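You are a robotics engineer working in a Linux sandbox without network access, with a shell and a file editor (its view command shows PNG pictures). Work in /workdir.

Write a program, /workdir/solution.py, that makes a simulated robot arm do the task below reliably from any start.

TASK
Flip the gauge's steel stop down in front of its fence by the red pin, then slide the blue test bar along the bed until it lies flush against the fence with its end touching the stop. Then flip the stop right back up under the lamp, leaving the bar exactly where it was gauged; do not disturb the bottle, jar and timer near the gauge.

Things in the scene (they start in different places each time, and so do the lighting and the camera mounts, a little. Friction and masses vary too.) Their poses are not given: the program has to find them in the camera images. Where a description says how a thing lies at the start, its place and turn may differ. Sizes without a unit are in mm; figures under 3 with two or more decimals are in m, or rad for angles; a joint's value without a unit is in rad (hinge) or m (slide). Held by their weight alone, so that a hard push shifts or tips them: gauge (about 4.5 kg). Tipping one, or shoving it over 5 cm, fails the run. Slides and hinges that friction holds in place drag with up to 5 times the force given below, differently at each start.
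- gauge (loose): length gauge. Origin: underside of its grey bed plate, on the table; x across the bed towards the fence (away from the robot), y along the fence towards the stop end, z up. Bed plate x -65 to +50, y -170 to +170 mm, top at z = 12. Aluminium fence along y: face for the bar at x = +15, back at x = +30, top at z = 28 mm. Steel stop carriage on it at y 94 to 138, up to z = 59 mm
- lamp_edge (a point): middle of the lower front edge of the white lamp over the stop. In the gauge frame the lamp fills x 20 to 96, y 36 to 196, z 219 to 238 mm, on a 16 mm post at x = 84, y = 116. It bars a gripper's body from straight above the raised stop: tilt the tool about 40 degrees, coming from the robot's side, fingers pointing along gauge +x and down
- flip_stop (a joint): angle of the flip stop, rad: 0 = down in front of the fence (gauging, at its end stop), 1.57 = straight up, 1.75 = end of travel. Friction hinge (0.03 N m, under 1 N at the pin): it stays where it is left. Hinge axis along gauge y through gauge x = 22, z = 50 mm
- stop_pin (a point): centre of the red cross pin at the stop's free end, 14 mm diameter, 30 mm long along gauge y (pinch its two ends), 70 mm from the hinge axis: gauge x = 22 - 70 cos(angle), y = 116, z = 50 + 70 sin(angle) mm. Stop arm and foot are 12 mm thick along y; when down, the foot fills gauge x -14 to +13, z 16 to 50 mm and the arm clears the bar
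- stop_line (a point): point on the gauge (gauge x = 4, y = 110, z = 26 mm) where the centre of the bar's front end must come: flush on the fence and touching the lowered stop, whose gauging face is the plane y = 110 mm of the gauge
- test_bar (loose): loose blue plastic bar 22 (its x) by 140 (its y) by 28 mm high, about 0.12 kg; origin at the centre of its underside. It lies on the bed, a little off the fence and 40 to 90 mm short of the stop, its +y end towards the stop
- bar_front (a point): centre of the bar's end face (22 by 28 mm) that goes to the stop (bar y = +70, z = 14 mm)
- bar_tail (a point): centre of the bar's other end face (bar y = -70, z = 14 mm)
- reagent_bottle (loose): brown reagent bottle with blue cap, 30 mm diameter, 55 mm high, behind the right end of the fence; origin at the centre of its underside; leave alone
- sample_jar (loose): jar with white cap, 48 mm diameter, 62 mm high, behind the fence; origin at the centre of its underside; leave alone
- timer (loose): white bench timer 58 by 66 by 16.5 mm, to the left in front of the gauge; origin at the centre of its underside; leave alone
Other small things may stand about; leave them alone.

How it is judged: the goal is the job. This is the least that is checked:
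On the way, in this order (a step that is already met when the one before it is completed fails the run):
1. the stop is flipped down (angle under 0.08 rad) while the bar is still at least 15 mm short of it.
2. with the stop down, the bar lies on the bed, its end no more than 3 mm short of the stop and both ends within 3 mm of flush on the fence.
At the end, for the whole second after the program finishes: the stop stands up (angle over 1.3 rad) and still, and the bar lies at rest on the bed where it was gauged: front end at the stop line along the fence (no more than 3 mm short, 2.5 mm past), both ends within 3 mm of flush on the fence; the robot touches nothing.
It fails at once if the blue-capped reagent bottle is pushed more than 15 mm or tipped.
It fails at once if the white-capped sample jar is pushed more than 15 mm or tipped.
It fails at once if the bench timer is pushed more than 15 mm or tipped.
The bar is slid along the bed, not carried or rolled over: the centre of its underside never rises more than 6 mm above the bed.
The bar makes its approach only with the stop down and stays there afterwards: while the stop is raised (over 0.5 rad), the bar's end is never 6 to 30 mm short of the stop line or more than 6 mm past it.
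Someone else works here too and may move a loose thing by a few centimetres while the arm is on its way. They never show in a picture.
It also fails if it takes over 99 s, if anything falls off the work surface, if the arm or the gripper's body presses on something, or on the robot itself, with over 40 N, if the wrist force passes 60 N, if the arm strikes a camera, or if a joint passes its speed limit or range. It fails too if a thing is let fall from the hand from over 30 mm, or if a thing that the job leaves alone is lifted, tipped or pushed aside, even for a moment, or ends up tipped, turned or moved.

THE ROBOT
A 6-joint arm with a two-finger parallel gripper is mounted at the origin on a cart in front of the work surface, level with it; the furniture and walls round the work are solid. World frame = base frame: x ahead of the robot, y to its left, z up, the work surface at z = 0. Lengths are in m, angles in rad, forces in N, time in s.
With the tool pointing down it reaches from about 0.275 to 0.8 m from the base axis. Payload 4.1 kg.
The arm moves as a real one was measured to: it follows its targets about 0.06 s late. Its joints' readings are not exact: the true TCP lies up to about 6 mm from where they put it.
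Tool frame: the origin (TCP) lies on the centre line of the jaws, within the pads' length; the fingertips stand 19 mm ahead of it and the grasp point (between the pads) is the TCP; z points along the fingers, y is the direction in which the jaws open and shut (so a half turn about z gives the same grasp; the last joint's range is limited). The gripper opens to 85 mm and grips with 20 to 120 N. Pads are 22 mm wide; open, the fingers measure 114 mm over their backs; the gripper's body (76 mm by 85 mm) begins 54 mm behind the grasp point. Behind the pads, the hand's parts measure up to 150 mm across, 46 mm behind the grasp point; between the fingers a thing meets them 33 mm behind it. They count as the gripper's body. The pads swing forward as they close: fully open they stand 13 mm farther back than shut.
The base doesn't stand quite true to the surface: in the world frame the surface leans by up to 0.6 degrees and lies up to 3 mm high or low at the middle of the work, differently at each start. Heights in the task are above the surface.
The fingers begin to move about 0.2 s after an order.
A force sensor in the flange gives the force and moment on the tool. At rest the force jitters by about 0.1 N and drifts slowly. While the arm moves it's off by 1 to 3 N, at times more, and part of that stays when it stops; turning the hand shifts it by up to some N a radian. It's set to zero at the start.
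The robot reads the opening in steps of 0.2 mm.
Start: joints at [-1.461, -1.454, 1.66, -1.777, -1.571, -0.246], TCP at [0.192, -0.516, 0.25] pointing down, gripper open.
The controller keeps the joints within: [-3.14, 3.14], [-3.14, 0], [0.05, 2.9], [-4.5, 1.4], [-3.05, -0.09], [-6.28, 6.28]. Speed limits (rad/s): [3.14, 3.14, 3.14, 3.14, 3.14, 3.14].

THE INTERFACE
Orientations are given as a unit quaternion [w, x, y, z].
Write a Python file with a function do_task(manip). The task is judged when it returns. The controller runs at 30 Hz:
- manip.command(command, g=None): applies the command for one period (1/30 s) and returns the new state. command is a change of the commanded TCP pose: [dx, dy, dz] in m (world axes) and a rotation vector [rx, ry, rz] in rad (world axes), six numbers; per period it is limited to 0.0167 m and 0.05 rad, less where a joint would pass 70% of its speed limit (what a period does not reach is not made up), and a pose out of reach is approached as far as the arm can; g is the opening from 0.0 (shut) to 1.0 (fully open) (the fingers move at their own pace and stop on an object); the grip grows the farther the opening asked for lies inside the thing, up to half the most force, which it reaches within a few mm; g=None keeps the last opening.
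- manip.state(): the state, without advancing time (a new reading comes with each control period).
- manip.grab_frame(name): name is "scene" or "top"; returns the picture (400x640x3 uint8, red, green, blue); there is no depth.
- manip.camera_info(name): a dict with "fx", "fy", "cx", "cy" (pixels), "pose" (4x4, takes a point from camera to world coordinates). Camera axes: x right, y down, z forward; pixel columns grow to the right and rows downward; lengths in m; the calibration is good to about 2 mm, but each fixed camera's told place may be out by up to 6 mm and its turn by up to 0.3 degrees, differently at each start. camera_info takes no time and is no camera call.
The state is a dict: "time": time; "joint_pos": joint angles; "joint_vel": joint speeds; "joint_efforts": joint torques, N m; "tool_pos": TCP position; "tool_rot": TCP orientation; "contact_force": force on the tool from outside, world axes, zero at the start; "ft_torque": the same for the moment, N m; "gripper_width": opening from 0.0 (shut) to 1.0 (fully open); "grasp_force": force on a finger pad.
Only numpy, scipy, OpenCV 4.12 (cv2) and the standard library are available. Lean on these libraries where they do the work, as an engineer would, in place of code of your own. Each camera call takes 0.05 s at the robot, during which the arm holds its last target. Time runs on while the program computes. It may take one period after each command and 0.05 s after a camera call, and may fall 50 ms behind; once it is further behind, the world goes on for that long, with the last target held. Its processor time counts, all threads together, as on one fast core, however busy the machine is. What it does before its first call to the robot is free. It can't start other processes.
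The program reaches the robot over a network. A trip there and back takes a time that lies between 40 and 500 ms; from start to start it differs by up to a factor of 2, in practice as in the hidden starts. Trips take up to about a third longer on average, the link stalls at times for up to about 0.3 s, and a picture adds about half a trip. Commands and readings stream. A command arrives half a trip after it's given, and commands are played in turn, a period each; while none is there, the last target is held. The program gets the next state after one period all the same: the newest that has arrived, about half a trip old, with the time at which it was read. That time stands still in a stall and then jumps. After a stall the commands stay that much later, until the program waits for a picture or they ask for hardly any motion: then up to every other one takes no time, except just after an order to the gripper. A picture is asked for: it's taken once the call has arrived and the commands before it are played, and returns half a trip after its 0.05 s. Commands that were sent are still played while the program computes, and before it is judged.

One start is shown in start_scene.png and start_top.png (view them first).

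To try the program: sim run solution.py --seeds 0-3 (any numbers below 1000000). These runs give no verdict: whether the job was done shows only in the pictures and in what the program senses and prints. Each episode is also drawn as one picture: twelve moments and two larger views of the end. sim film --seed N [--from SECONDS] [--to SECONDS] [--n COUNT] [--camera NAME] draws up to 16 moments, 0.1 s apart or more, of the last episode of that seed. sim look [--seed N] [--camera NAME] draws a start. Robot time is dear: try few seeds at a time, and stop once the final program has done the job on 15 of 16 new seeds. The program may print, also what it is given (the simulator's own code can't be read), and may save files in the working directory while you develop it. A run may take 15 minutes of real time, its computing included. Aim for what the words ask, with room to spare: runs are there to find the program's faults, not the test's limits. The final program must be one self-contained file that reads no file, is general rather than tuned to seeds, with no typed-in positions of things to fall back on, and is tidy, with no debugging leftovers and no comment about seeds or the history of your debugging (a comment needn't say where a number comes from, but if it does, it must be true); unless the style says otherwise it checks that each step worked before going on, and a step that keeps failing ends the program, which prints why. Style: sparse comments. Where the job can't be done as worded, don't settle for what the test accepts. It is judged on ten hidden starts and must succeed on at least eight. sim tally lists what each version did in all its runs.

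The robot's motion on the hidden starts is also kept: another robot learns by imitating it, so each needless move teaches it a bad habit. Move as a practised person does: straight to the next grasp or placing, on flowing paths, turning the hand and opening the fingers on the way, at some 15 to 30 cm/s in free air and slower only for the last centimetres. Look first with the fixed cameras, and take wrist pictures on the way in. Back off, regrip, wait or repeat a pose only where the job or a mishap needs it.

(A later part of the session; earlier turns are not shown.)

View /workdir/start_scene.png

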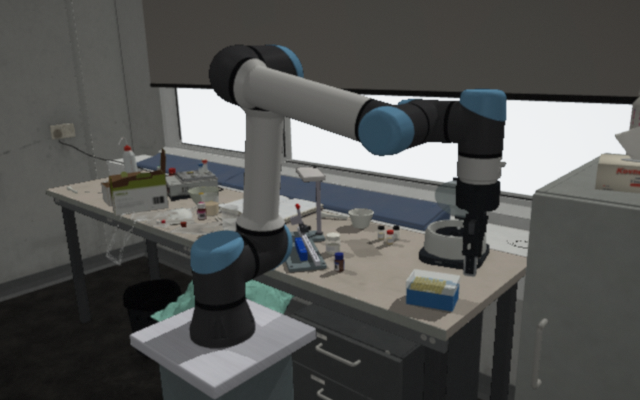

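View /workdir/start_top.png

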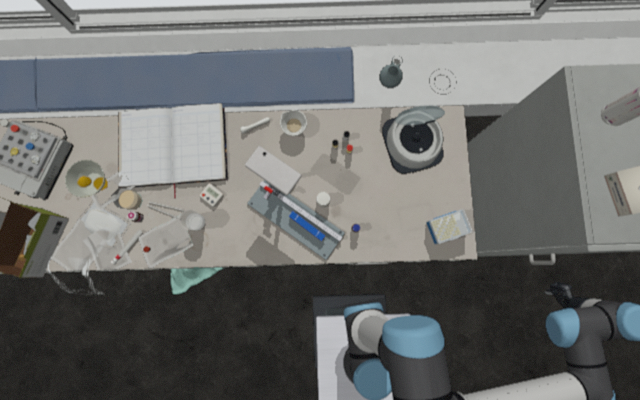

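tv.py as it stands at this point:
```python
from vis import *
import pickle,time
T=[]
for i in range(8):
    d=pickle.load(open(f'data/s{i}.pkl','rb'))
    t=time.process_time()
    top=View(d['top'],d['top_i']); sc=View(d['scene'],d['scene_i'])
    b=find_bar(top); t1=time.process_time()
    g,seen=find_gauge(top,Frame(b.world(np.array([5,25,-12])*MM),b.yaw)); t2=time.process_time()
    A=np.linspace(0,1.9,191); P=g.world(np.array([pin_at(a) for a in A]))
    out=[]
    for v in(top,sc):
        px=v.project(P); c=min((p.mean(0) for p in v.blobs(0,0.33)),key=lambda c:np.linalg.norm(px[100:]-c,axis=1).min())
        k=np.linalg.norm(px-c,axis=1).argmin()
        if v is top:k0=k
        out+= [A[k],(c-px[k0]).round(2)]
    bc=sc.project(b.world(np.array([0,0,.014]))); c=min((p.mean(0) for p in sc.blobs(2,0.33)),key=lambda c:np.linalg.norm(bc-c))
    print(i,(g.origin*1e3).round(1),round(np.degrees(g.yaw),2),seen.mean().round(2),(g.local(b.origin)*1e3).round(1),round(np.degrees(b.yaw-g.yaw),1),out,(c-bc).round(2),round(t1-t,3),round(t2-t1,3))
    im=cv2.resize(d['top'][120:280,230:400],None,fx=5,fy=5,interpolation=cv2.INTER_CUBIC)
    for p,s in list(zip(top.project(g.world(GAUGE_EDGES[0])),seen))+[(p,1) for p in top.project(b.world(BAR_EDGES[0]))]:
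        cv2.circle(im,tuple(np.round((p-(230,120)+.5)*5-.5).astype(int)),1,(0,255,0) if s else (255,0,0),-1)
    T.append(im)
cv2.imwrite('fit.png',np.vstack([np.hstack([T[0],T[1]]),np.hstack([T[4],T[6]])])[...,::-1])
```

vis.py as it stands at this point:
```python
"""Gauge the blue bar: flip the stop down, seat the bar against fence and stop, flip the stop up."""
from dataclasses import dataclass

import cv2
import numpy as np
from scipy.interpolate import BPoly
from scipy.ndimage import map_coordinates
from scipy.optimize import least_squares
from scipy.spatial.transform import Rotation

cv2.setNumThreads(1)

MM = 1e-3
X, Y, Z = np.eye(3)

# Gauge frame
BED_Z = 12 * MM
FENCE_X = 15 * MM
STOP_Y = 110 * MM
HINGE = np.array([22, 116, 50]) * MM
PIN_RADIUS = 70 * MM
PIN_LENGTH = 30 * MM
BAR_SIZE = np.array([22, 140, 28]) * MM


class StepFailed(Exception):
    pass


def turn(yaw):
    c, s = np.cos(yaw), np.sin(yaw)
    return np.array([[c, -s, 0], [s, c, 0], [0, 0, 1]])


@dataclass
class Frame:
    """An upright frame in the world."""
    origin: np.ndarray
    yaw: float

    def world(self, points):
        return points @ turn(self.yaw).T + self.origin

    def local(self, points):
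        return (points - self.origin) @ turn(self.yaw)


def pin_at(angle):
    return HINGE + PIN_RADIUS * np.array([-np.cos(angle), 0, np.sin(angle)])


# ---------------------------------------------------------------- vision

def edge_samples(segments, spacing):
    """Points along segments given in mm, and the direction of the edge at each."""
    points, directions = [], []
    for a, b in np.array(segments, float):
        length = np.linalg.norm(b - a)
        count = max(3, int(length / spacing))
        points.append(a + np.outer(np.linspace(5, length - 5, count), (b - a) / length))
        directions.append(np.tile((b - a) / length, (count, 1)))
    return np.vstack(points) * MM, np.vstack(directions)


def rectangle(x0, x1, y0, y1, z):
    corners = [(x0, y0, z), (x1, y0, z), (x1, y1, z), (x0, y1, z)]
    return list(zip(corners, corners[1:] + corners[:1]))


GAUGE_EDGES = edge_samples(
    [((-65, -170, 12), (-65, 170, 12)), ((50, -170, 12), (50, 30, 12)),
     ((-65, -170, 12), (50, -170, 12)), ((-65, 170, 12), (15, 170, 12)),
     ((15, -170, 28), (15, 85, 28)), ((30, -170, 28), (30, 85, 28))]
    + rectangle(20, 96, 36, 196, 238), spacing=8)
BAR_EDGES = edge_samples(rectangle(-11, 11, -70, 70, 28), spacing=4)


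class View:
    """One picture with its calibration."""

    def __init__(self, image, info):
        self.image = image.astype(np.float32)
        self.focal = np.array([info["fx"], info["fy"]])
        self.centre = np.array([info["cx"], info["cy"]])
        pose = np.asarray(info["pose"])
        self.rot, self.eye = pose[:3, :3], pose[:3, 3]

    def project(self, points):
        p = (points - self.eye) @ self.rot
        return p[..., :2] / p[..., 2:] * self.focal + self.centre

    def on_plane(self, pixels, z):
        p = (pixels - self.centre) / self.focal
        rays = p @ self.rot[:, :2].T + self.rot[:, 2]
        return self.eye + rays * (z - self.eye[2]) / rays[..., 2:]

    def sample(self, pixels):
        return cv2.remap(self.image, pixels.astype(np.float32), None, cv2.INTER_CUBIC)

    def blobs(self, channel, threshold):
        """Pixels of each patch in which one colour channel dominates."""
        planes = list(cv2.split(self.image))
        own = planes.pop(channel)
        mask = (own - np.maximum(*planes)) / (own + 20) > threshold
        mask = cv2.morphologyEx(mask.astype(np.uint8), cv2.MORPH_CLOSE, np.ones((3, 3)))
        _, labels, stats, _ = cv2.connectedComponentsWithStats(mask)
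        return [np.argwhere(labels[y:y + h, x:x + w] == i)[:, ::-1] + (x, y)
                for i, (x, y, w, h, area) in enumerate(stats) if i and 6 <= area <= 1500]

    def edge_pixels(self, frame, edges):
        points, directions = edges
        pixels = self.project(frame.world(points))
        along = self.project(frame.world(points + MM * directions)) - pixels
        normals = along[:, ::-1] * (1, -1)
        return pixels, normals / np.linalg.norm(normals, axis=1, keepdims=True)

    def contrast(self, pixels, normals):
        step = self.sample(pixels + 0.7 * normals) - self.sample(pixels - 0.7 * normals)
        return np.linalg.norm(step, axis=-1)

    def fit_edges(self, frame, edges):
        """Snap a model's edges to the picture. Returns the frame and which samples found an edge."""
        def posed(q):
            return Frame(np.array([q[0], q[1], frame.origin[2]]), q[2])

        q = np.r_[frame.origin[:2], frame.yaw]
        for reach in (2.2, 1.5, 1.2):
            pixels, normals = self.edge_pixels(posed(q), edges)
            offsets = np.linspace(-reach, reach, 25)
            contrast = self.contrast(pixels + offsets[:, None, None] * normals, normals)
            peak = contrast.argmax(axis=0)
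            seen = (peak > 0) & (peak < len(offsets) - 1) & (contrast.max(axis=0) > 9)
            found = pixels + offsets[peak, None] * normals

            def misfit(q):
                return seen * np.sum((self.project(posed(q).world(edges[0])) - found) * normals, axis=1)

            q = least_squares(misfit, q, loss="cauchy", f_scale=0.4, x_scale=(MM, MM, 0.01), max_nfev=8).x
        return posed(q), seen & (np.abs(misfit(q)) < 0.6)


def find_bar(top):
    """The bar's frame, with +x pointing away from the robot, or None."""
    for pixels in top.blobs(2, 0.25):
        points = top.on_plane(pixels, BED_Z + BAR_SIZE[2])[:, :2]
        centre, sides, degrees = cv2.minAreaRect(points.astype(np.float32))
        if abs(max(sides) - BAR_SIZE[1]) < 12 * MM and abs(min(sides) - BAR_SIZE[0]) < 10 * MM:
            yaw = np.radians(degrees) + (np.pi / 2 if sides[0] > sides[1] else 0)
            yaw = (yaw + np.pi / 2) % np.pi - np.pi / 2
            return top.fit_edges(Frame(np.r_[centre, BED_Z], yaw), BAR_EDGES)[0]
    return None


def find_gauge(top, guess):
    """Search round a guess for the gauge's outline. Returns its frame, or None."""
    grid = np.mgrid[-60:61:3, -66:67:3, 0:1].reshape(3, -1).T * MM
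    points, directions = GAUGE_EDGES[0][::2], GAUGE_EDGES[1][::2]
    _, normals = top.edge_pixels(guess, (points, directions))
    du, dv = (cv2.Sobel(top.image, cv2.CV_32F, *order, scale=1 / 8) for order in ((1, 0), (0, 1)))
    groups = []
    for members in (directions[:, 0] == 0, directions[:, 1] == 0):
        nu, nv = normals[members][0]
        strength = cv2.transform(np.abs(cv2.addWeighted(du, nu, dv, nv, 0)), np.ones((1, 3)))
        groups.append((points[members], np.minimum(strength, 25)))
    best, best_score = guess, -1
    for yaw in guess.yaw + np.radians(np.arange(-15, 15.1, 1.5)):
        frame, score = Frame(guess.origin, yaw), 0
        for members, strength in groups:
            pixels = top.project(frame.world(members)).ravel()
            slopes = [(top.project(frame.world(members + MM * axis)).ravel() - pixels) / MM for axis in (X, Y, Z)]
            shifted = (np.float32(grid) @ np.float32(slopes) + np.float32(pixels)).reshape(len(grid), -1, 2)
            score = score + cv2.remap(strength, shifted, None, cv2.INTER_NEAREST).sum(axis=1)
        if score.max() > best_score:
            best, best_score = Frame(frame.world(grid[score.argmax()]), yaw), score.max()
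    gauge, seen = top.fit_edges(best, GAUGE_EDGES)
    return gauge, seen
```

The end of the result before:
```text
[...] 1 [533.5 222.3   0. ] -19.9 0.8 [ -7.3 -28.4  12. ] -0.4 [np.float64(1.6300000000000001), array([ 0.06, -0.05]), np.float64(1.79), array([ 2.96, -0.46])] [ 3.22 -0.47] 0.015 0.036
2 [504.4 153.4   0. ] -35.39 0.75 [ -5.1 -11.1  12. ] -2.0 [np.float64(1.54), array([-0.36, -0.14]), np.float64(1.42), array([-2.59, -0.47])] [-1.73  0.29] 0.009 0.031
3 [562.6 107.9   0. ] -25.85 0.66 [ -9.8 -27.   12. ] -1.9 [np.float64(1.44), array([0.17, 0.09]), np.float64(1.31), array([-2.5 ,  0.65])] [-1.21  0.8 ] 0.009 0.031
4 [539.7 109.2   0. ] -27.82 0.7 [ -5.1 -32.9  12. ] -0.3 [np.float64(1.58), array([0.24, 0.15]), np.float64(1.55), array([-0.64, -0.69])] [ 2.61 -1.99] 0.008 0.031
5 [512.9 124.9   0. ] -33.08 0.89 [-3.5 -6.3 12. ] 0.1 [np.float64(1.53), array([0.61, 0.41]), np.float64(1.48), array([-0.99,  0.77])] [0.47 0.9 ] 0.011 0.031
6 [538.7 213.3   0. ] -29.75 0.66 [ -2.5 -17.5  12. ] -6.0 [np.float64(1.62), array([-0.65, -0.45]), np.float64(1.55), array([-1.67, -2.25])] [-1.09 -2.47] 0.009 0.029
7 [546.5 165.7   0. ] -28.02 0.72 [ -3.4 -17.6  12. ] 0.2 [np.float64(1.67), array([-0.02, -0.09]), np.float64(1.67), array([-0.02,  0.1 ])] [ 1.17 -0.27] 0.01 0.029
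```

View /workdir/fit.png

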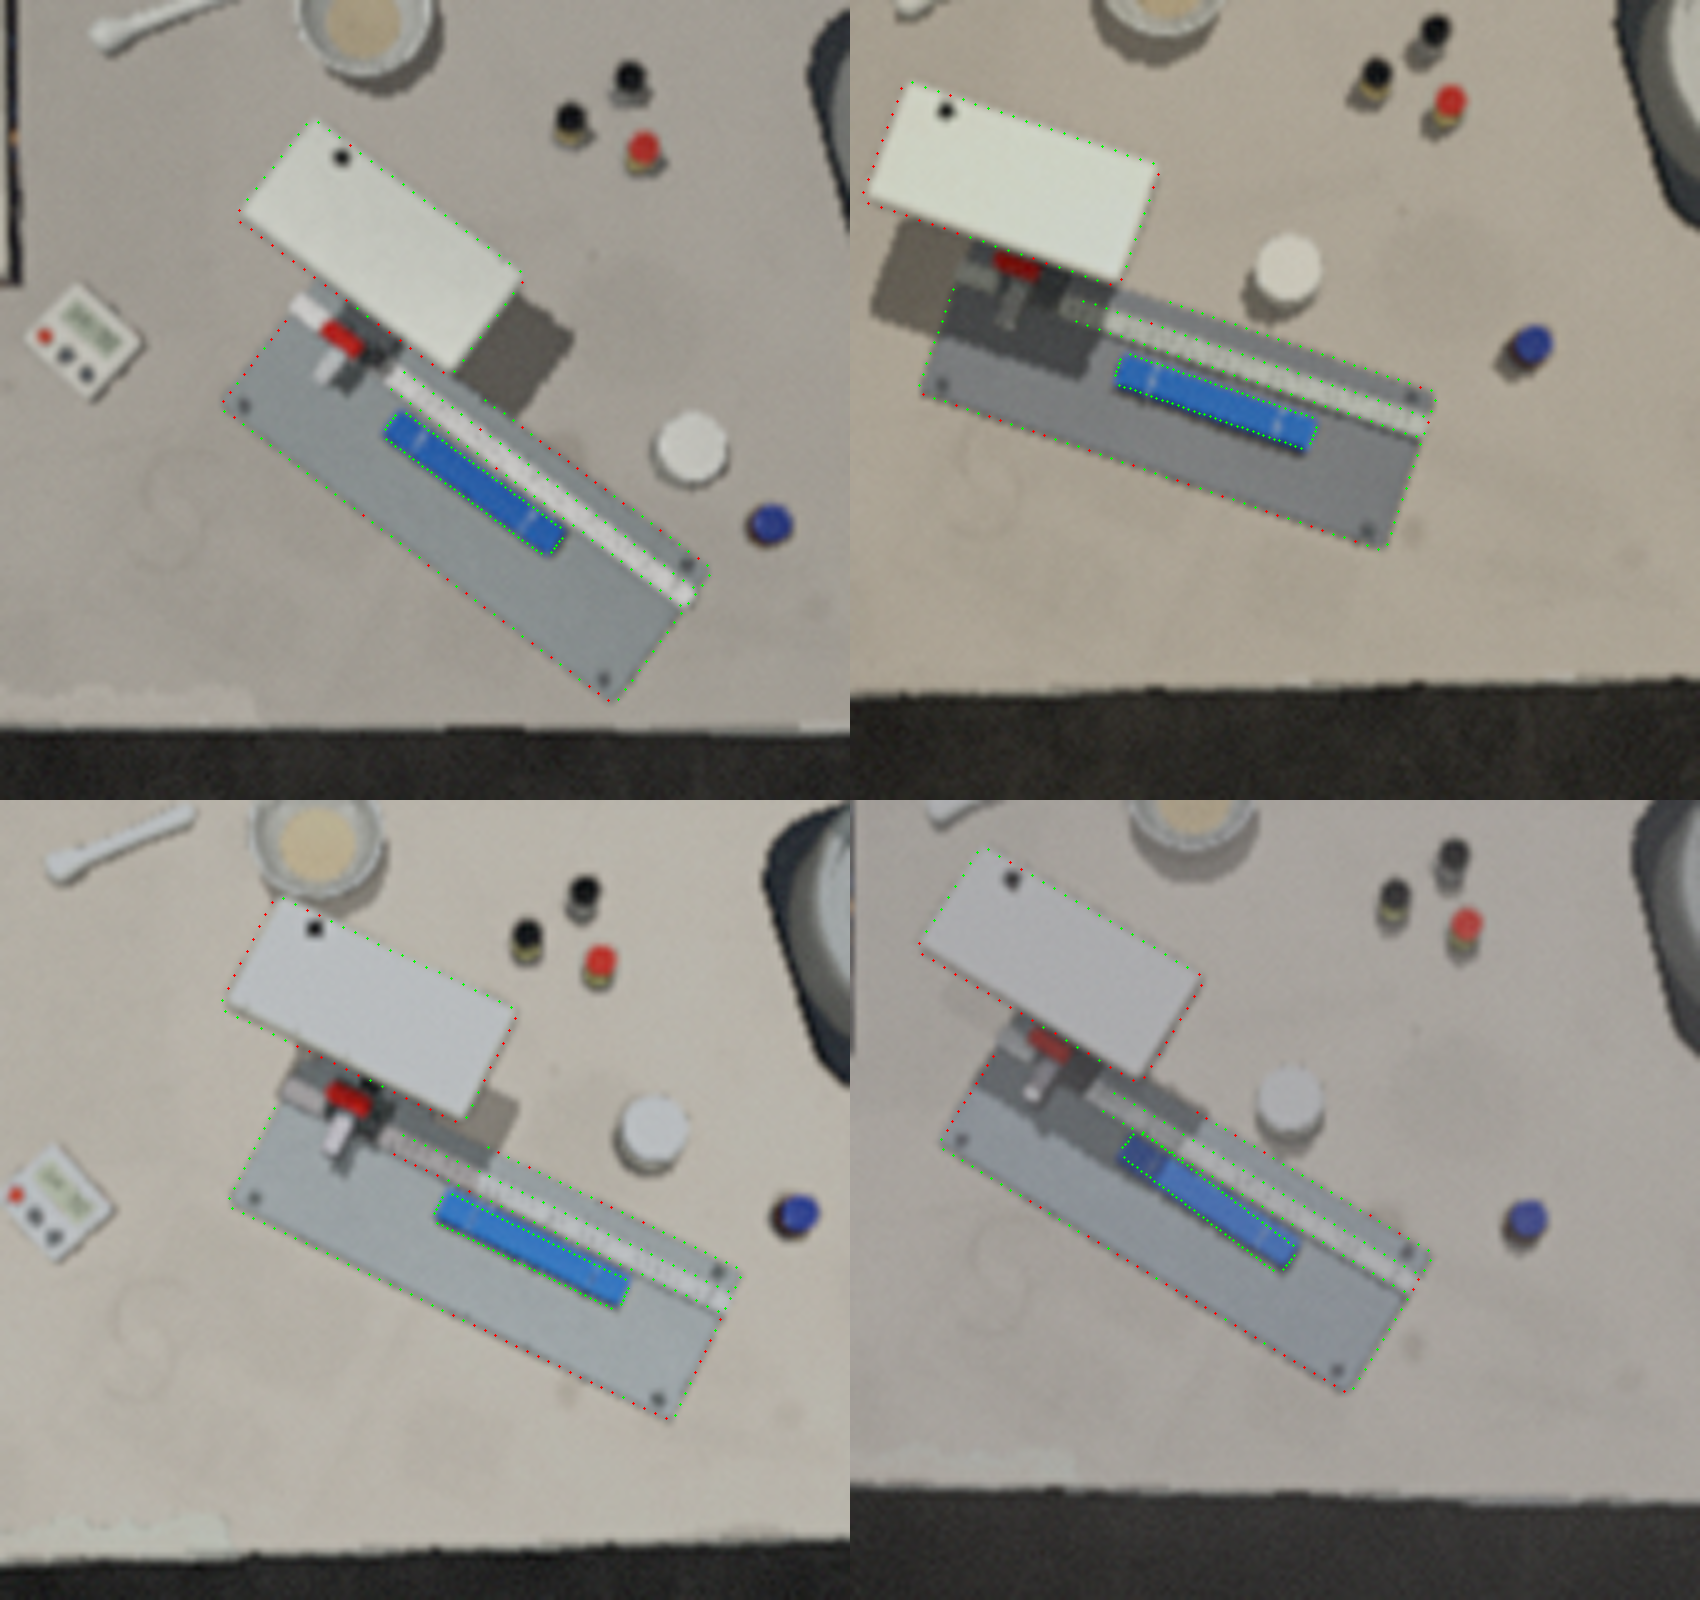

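```bash
cd /workdir; python3 - <<'E'
s=open('vis.py').read()
s=s.replace("rectangle(20, 96, 36, 196, 238)","rectangle(22, 96, 37, 195, 235)")
s=s.replace('''    def contrast(self, pixels, normals):
        step = self.sample(pixels + 0.7 * normals) - self.sample(pixels - 0.7 * normals)
        return np.linalg.norm(step, axis=-1)

    def fit_edges(self, frame, edges):''','''    def contrast(self, pixels, normals, colours):
        step = self.sample(pixels + 0.7 * normals) - self.sample(pixels - 0.7 * normals)
        return np.linalg.norm(step @ colours, axis=-1)

    def fit_edges(self, frame, edges, colours):''')
s=s.replace("* normals, normals)","* normals, normals, colours)").replace("BAR_EDGES)[0]","BAR_EDGES, BLUENESS)[0]").replace("(best, GAUGE_EDGES)","(best, GAUGE_EDGES, ALL_COLOURS)")
s=s.replace("spacing=4)\n","spacing=4)\nALL_COLOURS = np.eye(3)\nBLUENESS = np.array([[-1.0], [0], [1]])\n")
open('vis.py','w').write(s)
E
OPENBLAS_NUM_THREADS=1 python3 tv.py
cat vis.py > e1.py; cat >> e1.py <<'E'

import pickle
def do_task(m):
    D={'log':[],'im':[]}
    def pic(tag):
        for n in('top','scene'): D['im'].append((tag,n,m.grab_frame(n),m.camera_info(n),m.state()))
    pic('start')
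    top=View(*D['im'][0][2:4]); b=find_bar(top)
    g,_=find_gauge(top,Frame(b.world(np.array([5,25,-12])*MM),b.yaw))
    s=m.state(); C={'p':s['tool_pos'].copy(),'R':Rotation.from_quat(s['tool_rot'],scalar_first=True)}
    def step(p,R,gr=None,tag=''):
        s=m.command(np.r_[p-C['p'],(R*C['R'].inv()).as_rotvec()],gr); C['p']=p;C['R']=R
        D['log'].append((tag,p,gr,s)); return s
    def ori(t): return Rotation.from_euler('ZYX',[g.yaw,-np.radians(t),np.pi])
    def go(ps,R,T,gr=None):
        c=BPoly(np.array([C['p']]+ps)[:,None],[0,1]);R0=C['R'];rv=(R*R0.inv()).as_rotvec()
        for u in np.linspace(0,1,int(T*30))[1:]:
            u=u*u*(3-2*u); step(c(u),Rotation.from_rotvec(rv*min(1,u*1.3))*R0,gr,'go')
        for i in range(10): step(C['p'],C['R'],gr,'hold')
    W=lambda *a:g.world(np.array(a)*MM)
    go([W(-110,80,230),W(-20,116,162)],ori(45),3.5,0.7); pic('hover')
    print(m.state()['joint_pos'],m.state()['tool_pos']-C['p'])
    g2,seen=find_gauge(View(*D['im'][2][2:4]),g); print(g,g2,seen.mean()); g=g2
    go([W(-5,116,147)],ori(45),.6,0.7); pic('hover2')
    go([W(-100,60,160),W(-45,-30,80)],ori(12),1.6,0.9); pic('bar')
    go([W(-45,-30,36)],ori(12),.8,0.9)
    f0=m.state()['contact_force']
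    for i in range(120):
        s=step(C['p']-Z*.0002,C['R'],None,'down')
        if (s['contact_force']-f0)[2]>8:break
    for i in range(12):step(C['p'],C['R'],None,'press')
    pic('touch')
    go([W(-45,-30,80)],ori(12),.6,0.9)
    for i in range(25):step(C['p'],C['R'],.4,'close')
    D['g']=(g.origin,g.yaw)
    pickle.dump(D,open('data/e1_%d.pkl'%(g.origin[1]*1000),'wb'))
E
sim run e1.py --seeds 0-1; ls data
```

```text
0 [502.2 143.2   0. ] -37.06 0.78 [-3.4 -4.  12. ] 1.0 [np.float64(1.44), array([ 0.1, -0. ]), np.float64(1.47), array([ 0.29, -1.7 ])] [ 0.86 -1.6 ] 0.016 0.044
1 [533.5 222.3   0. ] -19.92 0.87 [ -8.  -28.6  12. ] -0.5 [np.float64(1.6300000000000001), array([ 0.05, -0.04]), np.float64(1.79), array([ 2.94, -0.46])] [ 3.37 -0.53] 0.015 0.043
2 [505.2 154.5   0. ] -35.46 0.83 [ -4.2 -12.5  12. ] -2.2 [np.float64(1.53), array([ 0.06, -0.06]), np.float64(1.42), array([-2.34, -0.39])] [-2.   0.3] 0.008 0.037
3 [562.2 107.7   0. ] -25.82 0.74 [ -9.3 -26.8  12. ] -2.1 [np.float64(1.44), array([ 0.12, -0.03]), np.float64(1.31), array([-2.46,  0.62])] [-1.32  0.8 ] 0.011 0.044
4 [539.8 109.    0. ] -27.9 0.73 [ -1.9 -32.7  12. ] -0.2 [np.float64(1.57), array([0.24, 0.02]), np.float64(1.55), array([-0.56, -0.71])] [ 1.62 -1.85] 0.013 0.045
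5 [512.6 124.5   0. ] -33.1 0.95 [-2.6 -6.  12. ] 0.7 [np.float64(1.53), array([0.49, 0.32]), np.float64(1.47), array([-1.01,  0.73])] [0.19 0.91] 0.008 0.04
6 [540.  215.1   0. ] -29.77 0.71 [ -1.9 -18.9  12. ] -1.3 [np.float64(1.62), array([-0.12, -0.04]), np.float64(1.56), array([-1.54, -2.08])] [-1.24 -2.36] 0.011 0.043
7 [545.9 165.1   0. ] -28.03 0.81 [ -2.1 -16.7  12. ] -0.5 [np.float64(1.67), array([-0.21, -0.24]), np.float64(1.67), array([-0.06,  0.04])] [ 0.84 -0.21] 0.011 0.038
seed 0: ran (14.87 s)
  peaks (forces smoothed over 0.04 s; joint_speed as a share of its limit): {'wrist_N': 29.01, 'joint_speed': 0.57}
  printed:
    [ 0.46386  -1.223172  1.952736 -2.718336 -2.2569    0.959388] [ 1.14993800e-05 -1.43128641e-06 -5.36692841e-06]
    Frame(origin=array([0.50221736, 0.14323203, 0.        ]), yaw=np.float64(-0.6467799806876153)) Frame(origin=array([0.50229475, 0.14278506, 0.        ]), yaw=np.float64(-0.6452382188704362)) 0.784688995215311
seed 1: ran (15.06 s)
  peaks (forces smoothed over 0.04 s; joint_speed as a share of its limit): {'wrist_N': 22.18, 'joint_speed': 0.63}
  printed:
    [ 0.5547   -1.179792  1.927392 -2.87322  -2.159052  0.730212] [-0.00140343 -0.00405912  0.00019918]
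    Frame(origin=array([0.53354449, 0.22229113, 0.        ]), yaw=np.float64(-0.3475930931261607)) Frame(origin=array([0.53369544, 0.22242286, 0.        ]), yaw=np.float64(-0.348790736975276)) 0.8516746411483254
seed 0 drawn, picture: /workdir/pics/film_10_0.png
seed 1 drawn, picture: /workdir/pics/film_10_1.png
2 run
e1_142.pkl
e1_222.pkl
s0.pkl
s1.pkl
s2.pkl
s3.pkl
s4.pkl
s5.pkl
s6.pkl
s7.pkl
```

```bash
cd /workdir; cat > a1.py <<'E'
import pickle,cv2,numpy as np
np.set_printoptions(precision=2,suppress=True,linewidth=200)
rows=[]
for f in('142','222'):
    D=pickle.load(open(f'data/e1_{f}.pkl','rb'))
    for cam,(y,x) in(('top',(140,230)),('scene',(150,240))):
        rows.append(np.hstack([cv2.resize(i[2][y:y+120,x:x+120],None,fx=4,fy=4,interpolation=cv2.INTER_CUBIC) for i in D['im'][2:] if i[1]==cam]))
    L=D['log']; k=[i for i,l in enumerate(L) if l[0]=='press'][0]
    for t,p,g,s in L[:k-12:10]+L[k-12:k+12]: print(t,round(s['time'],2),p*1e3,(s['tool_pos']-p)*1e3,s['contact_force'],s['ft_torque'],round(s['gripper_width'],3))
    print([round(l[3]['gripper_width'],3) for l in L[-25:]])
cv2.imwrite('a.png',np.vstack(rows)[...,::-1])
E
python3 a1.py; python3 -c "import matplotlib"
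```

View /workdir/a.png

```text
go 0.27 [ 191.73 -515.09  250.31] [-0.15 -0.43  0.01] [-0.03 -0.09 -0.03] [ 0.   -0.01 -0.02] 1.0
go 0.65 [ 208.32 -467.1   249.01] [-10.09 -29.03   0.65] [-0.75 -0.01  0.1 ] [-0.1   0.04 -0.  ] 0.897
go 0.99 [ 246.98 -357.64  245.48] [-21.25 -59.89   1.92] [-0.59 -0.21 -0.88] [ 0.    0.11 -0.01] 0.7
go 1.32 [ 299.27 -215.69  239.47] [-28.07 -75.69   3.5 ] [-2.24 -0.33 -1.52] [ 0.16  0.2  -0.01] 0.7
go 1.66 [356.94 -69.44 230.72] [-28.45 -71.21   4.8 ] [-0.79 -0.31 -0.66] [ 0.36  0.39 -0.01] 0.7
go 1.99 [412.96  58.58 219.34] [-26.94 -59.85   6.12] [-1.29  0.17 -1.97] [ 0.51  0.58 -0.03] 0.7
go 2.33 [462.18 154.42 205.94] [-23.1  -42.75   6.86] [-1.67  0.36 -2.35] [ 0.62  0.77 -0.01] 0.7
go 2.66 [501.55 213.81 191.69] [-18.01 -24.84   7.02] [-2.01 -0.97 -3.54] [ 0.71  0.98 -0.02] 0.7
go 2.99 [529.99 241.49 178.27] [-12.68 -10.22   6.23] [-2.33 -2.12 -3.81] [ 0.71  1.06 -0.02] 0.7
go 3.32 [547.8  248.54 167.76] [-7.94 -1.94  4.88] [-1.93 -2.19 -3.96] [ 0.69  1.06 -0.05] 0.7
go 3.66 [555.7  247.98 162.33] [-2.72  0.48  1.84] [-2.31 -1.79 -4.28] [ 0.69  1.07 -0.06] 0.7
hold 3.99 [556.16 247.86 162.  ] [ 0.03 -0.02 -0.04] [-2.31 -1.31 -3.75] [ 0.7   1.07 -0.05] 0.7
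go 4.66 [560.55 244.39 156.46] [-3.16  2.58  4.09] [-2.19 -1.84 -3.92] [ 0.69  1.07 -0.04] 0.7
go 4.99 [568.06 238.47 147.  ] [-1.66  1.26  2.01] [-1.7  -1.72 -3.82] [ 0.71  1.06 -0.04] 0.7
hold 5.33 [568.06 238.47 147.  ] [ 0.02 -0.01 -0.01] [-2.2  -1.58 -3.71] [ 0.71  1.07 -0.05] 0.7
go 6.0 [543.87 239.76 148.77] [13.47 -0.39 -1.01] [-0.86 -0.68 -3.4 ] [ 0.68  1.01 -0.02] 0.796
go 6.33 [497.83 230.34 143.04] [18.19  6.25  4.14] [-3.4  -1.32 -1.79] [ 0.54  0.84 -0.01] 0.901
go 6.67 [463.18 198.   119.4 ] [10.86 14.78 11.1 ] [-2.18 -0.02 -1.57] [0.4  0.56 0.03] 0.901
go 7.0 [449.88 158.04  89.26] [ 3.28 14.26 11.02] [-3.79 -0.23 -1.11] [0.18 0.46 0.01] 0.901
hold 7.33 [448.3  145.88  80.  ] [-0.03  0.43  0.28] [-3.3  -0.86 -1.62] [ 0.12  0.43 -0.02] 0.901
go 8.01 [448.3  145.88  77.95] [-0.   -0.01  2.01] [-3.44 -0.41 -1.01] [ 0.18  0.42 -0.  ] 0.901
go 8.34 [448.3  145.88  53.72] [ 0.08  0.01 10.49] [-3.89 -0.87 -0.03] [ 0.17  0.4  -0.01] 0.901
go 8.68 [448.3  145.88  36.  ] [-0.04 -0.01  3.41] [-3.47 -0.74 -1.61] [ 0.2  0.4 -0. ] 0.901
hold 9.01 [448.3  145.88  36.  ] [ 0.03 -0.02 -0.01] [-3.58 -0.35 -1.05] [ 0.19  0.39 -0.01] 0.901
down 9.33 [448.3  145.88  34.  ] [ 0.02 -0.01  0.83] [-3.44 -0.31 -0.92] [0.2  0.41 0.  ] 0.901
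down 9.68 [448.3  145.88  32.  ] [ 0.01 -0.03  1.01] [-3.67 -0.94 -0.85] [ 0.17  0.4  -0.01] 0.901
down 10.01 [448.3  145.88  30.  ] [ 0.02 -0.    1.03] [-3.77 -0.71 -0.97] [ 0.18  0.42 -0.01] 0.901
down 10.34 [448.3  145.88  28.  ] [0.01 0.01 1.03] [-3.47 -0.65 -1.02] [ 0.2   0.42 -0.  ] 0.901
down 10.64 [448.3  145.88  26.2 ] [ 0.02 -0.01  1.04] [-3.55 -0.77 -1.  ] [0.18 0.39 0.  ] 0.901
down 10.67 [448.3  145.88  26.  ] [ 0.   -0.01  1.06] [-3.25 -0.51 -0.67] [0.18 0.39 0.02] 0.901
down 10.71 [448.3  145.88  25.8 ] [ 0.02 -0.01  1.02] [-3.49 -0.55 -0.84] [ 0.16  0.38 -0.  ] 0.901
down 10.74 [448.3  145.88  25.6 ] [-0.02 -0.01  0.99] [-3.42 -0.59 -0.75] [ 0.19  0.4  -0.  ] 0.901
down 10.77 [448.3  145.88  25.4 ] [ 0.02 -0.01  1.08] [-3.77 -0.36 -0.63] [0.2  0.41 0.02] 0.901
down 10.81 [448.3  145.88  25.2 ] [ 0.02 -0.01  1.02] [-3.7  -0.55 -0.66] [ 0.19  0.4  -0.01] 0.901
down 10.82 [448.3  145.88  25.  ] [ 0.   -0.02  1.12] [-3.65 -0.69 -0.8 ] [0.19 0.4  0.01] 0.901
down 10.87 [448.3  145.88  24.8 ] [0.01 0.01 1.06] [-3.69 -0.43 -0.76] [0.2  0.41 0.02] 0.901
down 10.91 [448.3  145.88  24.6 ] [0.01 0.   1.02] [-3.23 -0.38 -0.83] [ 0.21  0.43 -0.01] 0.901
down 10.93 [448.3  145.88  24.4 ] [ 0.   -0.01  1.06] [-3.59 -0.52 -0.5 ] [0.19 0.4  0.  ] 0.901
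down 10.97 [448.3  145.88  24.2 ] [ 0.08 -0.01  1.09] [-5.26 -0.51  3.53] [ 0.06  0.7  -0.04] 0.901
down 11.01 [448.3  145.88  24.  ] [ 0.1  -0.01  1.15] [-7.25 -0.24  6.96] [-0.04  1.1  -0.11] 0.901
press 11.04 [448.3  145.88  24.  ] [ 0.15 -0.01  1.06] [-9.44 -0.26 10.81] [-0.15  1.51 -0.17] 0.901
press 11.07 [448.3  145.88  24.  ] [0.16 0.01 0.94] [-11.83  -0.19  14.4 ] [-0.29  1.94 -0.25] 0.901
press 11.11 [448.3  145.88  24.  ] [0.19 0.01 0.85] [-14.21  -0.39  18.45] [-0.43  2.4  -0.34] 0.901
press 11.14 [448.3  145.88  24.  ] [0.27 0.01 0.8 ] [-16.78  -0.53  22.74] [-0.58  2.88 -0.4 ] 0.901
press 11.17 [448.3  145.88  24.  ] [0.26 0.02 0.72] [-18.12  -0.35  24.85] [-0.67  3.13 -0.46] 0.901
press 11.21 [448.3  145.88  24.  ] [0.29 0.04 0.75] [-18.13  -0.43  24.8 ] [-0.69  3.21 -0.48] 0.901
press 11.23 [448.3  145.88  24.  ] [0.24 0.03 0.72] [-17.81  -0.4   24.32] [-0.69  3.18 -0.47] 0.901
press 11.28 [448.3  145.88  24.  ] [0.26 0.02 0.74] [-17.94  -0.62  23.8 ] [-0.7   3.13 -0.48] 0.901
press 11.3 [448.3  145.88  24.  ] [0.26 0.05 0.76] [-17.59  -0.66  23.75] [-0.69  3.12 -0.46] 0.901
press 11.33 [448.3  145.88  24.  ] [0.26 0.02 0.75] [-17.6   -0.66  23.53] [-0.68  3.1  -0.47] 0.901
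press 11.37 [448.3  145.88  24.  ] [0.28 0.03 0.77] [-17.69  -0.63  23.56] [-0.68  3.11 -0.45] 0.901
press 11.41 [448.3  145.88  24.  ] [0.25 0.05 0.76] [-17.45  -0.81  23.52] [-0.68  3.1  -0.47] 0.901
[0.901, 0.901, 0.901, 0.901, 0.901, 0.901, 0.901, 0.901, 0.884, 0.832, 0.779, 0.723, 0.666, 0.607, 0.563, 0.487, 0.426, 0.403, 0.401, 0.401, 0.401, 0.401, 0.401, 0.401, 0.401]
go 0.31 [ 191.73 -515.07  250.3 ] [-0.13 -0.45 -0.02] [ 0.03  0.14 -0.08] [-0.   -0.   -0.01] 1.0
go 0.65 [ 208.  -463.3  249. ] [ -8.41 -26.6    0.49] [-0.14 -0.71 -0.82] [-0.11  0.06  0.01] 0.844
go 0.97 [ 245.96 -344.97  245.48] [-15.86 -49.25   1.54] [ 0.9  -0.61  0.05] [-0.01  0.12 -0.01] 0.7
go 1.31 [ 297.41 -190.88  239.46] [-19.76 -58.84   2.62] [-0.73  1.32  2.41] [0.14 0.23 0.04] 0.7
go 1.64 [354.34 -30.97 230.72] [-27.55 -76.83   4.79] [-1.77  1.75  0.66] [ 0.02  0.43 -0.08] 0.7
go 1.98 [409.88 110.66 219.34] [-26.75 -66.98   6.09] [-0.44  3.45  1.91] [0.39 0.59 0.04] 0.7
go 2.31 [458.96 218.86 205.94] [-23.26 -49.98   6.75] [0.45 3.91 2.73] [0.44 0.77 0.05] 0.7
go 2.64 [498.53 288.59 191.68] [-18.6  -31.94   6.86] [-0.56  4.83  2.58] [0.42 0.95 0.1 ] 0.7
go 2.98 [527.37 324.11 178.27] [-13.59 -16.99   6.13] [-2.34  4.85  1.82] [0.38 1.03 0.06] 0.7
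go 3.31 [545.62 336.33 167.76] [-8.68 -7.71  4.57] [-1.86  5.18  1.8 ] [0.36 1.04 0.05] 0.7
go 3.64 [553.78 338.15 162.33] [-4.   -4.35  1.94] [-1.1   4.57  1.39] [0.37 1.05 0.05] 0.7
hold 3.98 [554.25 338.17 162.  ] [-1.38 -4.07  0.16] [-1.88  4.93  1.97] [0.33 1.06 0.03] 0.7
go 4.61 [559.56 336.31 156.46] [-5.2  -2.66  4.24] [-1.84  4.76  2.61] [0.34 1.06 0.03] 0.7
go 4.94 [568.64 333.15 147.  ] [-3.18 -3.46  1.99] [-1.19  4.54  2.05] [0.35 1.04 0.04] 0.7
hold 5.28 [568.64 333.15 147.  ] [-1.39 -4.04  0.2 ] [-1.37  4.88  2.58] [0.33 1.04 0.04] 0.7
go 5.92 [545.13 327.32 148.77] [11.57 -0.45 -0.82] [-1.52  5.25  1.53] [0.34 0.97 0.06] 0.783
go 6.25 [503.85 304.86 143.04] [13.1   6.61  4.14] [-0.53  5.56  2.75] [0.29 0.82 0.09] 0.901
go 6.58 [480.16 263.81 119.4 ] [ 4.32 12.58 10.88] [-0.36  4.17  2.29] [0.17 0.52 0.07] 0.901
go 6.92 [479.11 221.7   89.26] [-2.46  9.52 10.45] [-0.04  4.16  0.41] [0.08 0.35 0.06] 0.901
hold 7.25 [481.15 209.61  80.  ] [-1.51 -3.91  0.27] [0.88 3.21 0.44] [0.04 0.31 0.04] 0.901
go 7.89 [481.15 209.61  77.95] [-1.42 -4.05  2.2 ] [0.94 3.64 1.17] [0.09 0.29 0.05] 0.901
go 8.22 [481.15 209.61  53.72] [-1.33 -4.02 10.73] [0.79 3.95 0.93] [0.12 0.31 0.06] 0.901
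go 8.56 [481.15 209.61  36.  ] [-1.44 -4.08  3.23] [0.87 3.75 0.55] [0.11 0.31 0.04] 0.901
hold 8.89 [481.15 209.61  36.  ] [-1.42 -4.04  0.18] [1.1  3.5  1.12] [0.11 0.29 0.07] 0.901
down 9.22 [481.15 209.61  34.  ] [-1.39 -4.05  0.95] [1.37 3.67 1.27] [0.1  0.29 0.06] 0.901
down 9.56 [481.15 209.61  32.  ] [-1.41 -4.04  0.93] [1.35 3.77 1.31] [0.1  0.31 0.06] 0.901
down 9.89 [481.15 209.61  30.  ] [-1.39 -4.04  0.95] [1.07 3.57 1.13] [0.1  0.3  0.07] 0.901
down 10.22 [481.15 209.61  28.  ] [-1.4  -4.04  0.92] [1.29 3.49 1.06] [0.09 0.31 0.06] 0.901
down 10.56 [481.15 209.61  26.  ] [-1.39 -4.05  0.95] [1.24 3.66 0.89] [0.11 0.31 0.08] 0.901
down 10.89 [481.15 209.61  24.  ] [-1.43 -4.05  0.91] [1.4  3.85 1.01] [0.12 0.3  0.09] 0.901
down 10.93 [481.15 209.61  23.8 ] [-1.38 -4.05  0.94] [1.4  3.62 1.05] [0.12 0.3  0.05] 0.901
down 10.96 [481.15 209.61  23.6 ] [-1.41 -4.07  0.92] [1.44 3.95 1.23] [0.1  0.31 0.08] 0.901
down 10.99 [481.15 209.61  23.4 ] [-1.41 -4.06  0.94] [1.58 3.61 0.95] [0.11 0.32 0.08] 0.901
down 11.03 [481.15 209.61  23.2 ] [-1.41 -4.05  0.95] [1.4  3.81 1.04] [0.12 0.3  0.05] 0.901
down 11.06 [481.15 209.61  23.  ] [-1.41 -4.06  0.92] [1.18 3.81 1.03] [0.11 0.31 0.07] 0.901
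down 11.09 [481.15 209.61  22.8 ] [-1.39 -4.06  0.95] [1.21 3.57 0.96] [0.1  0.31 0.07] 0.901
down 11.13 [481.15 209.61  22.6 ] [-1.39 -4.04  0.92] [1.04 3.84 2.34] [0.04 0.33 0.06] 0.901
down 11.16 [481.15 209.61  22.4 ] [-1.35 -4.07  0.99] [0.55 3.76 3.51] [-0.03  0.46  0.03] 0.901
down 11.19 [481.15 209.61  22.2 ] [-1.32 -4.07  1.06] [-0.71  3.86  6.24] [-0.15  0.64 -0.05] 0.901
down 11.22 [481.15 209.61  22.  ] [-1.31 -4.06  1.16] [-1.56  3.78  8.27] [-0.29  0.85 -0.09] 0.901
down 11.26 [481.15 209.61  21.8 ] [-1.26 -4.08  1.21] [-3.24  3.64 11.37] [-0.47  1.17 -0.18] 0.901
press 11.29 [481.15 209.61  21.8 ] [-1.21 -4.05  1.13] [-4.78  3.37 14.24] [-0.63  1.49 -0.26] 0.901
press 11.32 [481.15 209.61  21.8 ] [-1.18 -4.06  1.03] [-6.72  3.36 17.48] [-0.8   1.87 -0.35] 0.901
press 11.36 [481.15 209.61  21.8 ] [-1.17 -4.04  0.93] [-8.62  3.27 20.83] [-0.93  2.23 -0.41] 0.901
press 11.39 [481.15 209.61  21.8 ] [-1.15 -4.06  0.9 ] [-9.11  3.12 21.36] [-1.01  2.34 -0.44] 0.901
press 11.43 [481.15 209.61  21.8 ] [-1.15 -4.05  0.92] [-8.93  3.14 20.85] [-1.01  2.35 -0.43] 0.901
press 11.46 [481.15 209.61  21.8 ] [-1.15 -4.03  0.95] [-8.96  3.04 20.57] [-1.    2.32 -0.44] 0.901
press 11.49 [481.15 209.61  21.8 ] [-1.16 -4.05  0.95] [-8.77  2.95 20.15] [-0.99  2.27 -0.42] 0.901
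press 11.53 [481.15 209.61  21.8 ] [-1.17 -4.04  0.94] [-8.82  3.05 20.05] [-1.01  2.28 -0.43] 0.901
press 11.57 [481.15 209.61  21.8 ] [-1.16 -4.04  0.94] [-8.72  2.9  19.8 ] [-0.97  2.27 -0.44] 0.901
press 11.59 [481.15 209.61  21.8 ] [-1.15 -4.05  0.95] [-8.76  2.76 20.08] [-1.    2.27 -0.43] 0.901
press 11.62 [481.15 209.61  21.8 ] [-1.14 -4.03  0.96] [-8.79  3.02 19.96] [-1.    2.27 -0.44] 0.901
press 11.66 [481.15 209.61  21.8 ] [-1.15 -4.05  0.95] [-8.56  2.92 20.21] [-1.    2.26 -0.45] 0.901
[0.901, 0.901, 0.901, 0.901, 0.901, 0.901, 0.901, 0.901, 0.872, 0.819, 0.765, 0.708, 0.651, 0.578, 0.533, 0.456, 0.414, 0.401, 0.401, 0.401, 0.401, 0.401, 0.401, 0.401, 0.401]
Traceback (most recent call last):
  File "<string>", line 1, in <module>
    import matplotlib
ModuleNotFoundError: No module named 'matplotlib'
```

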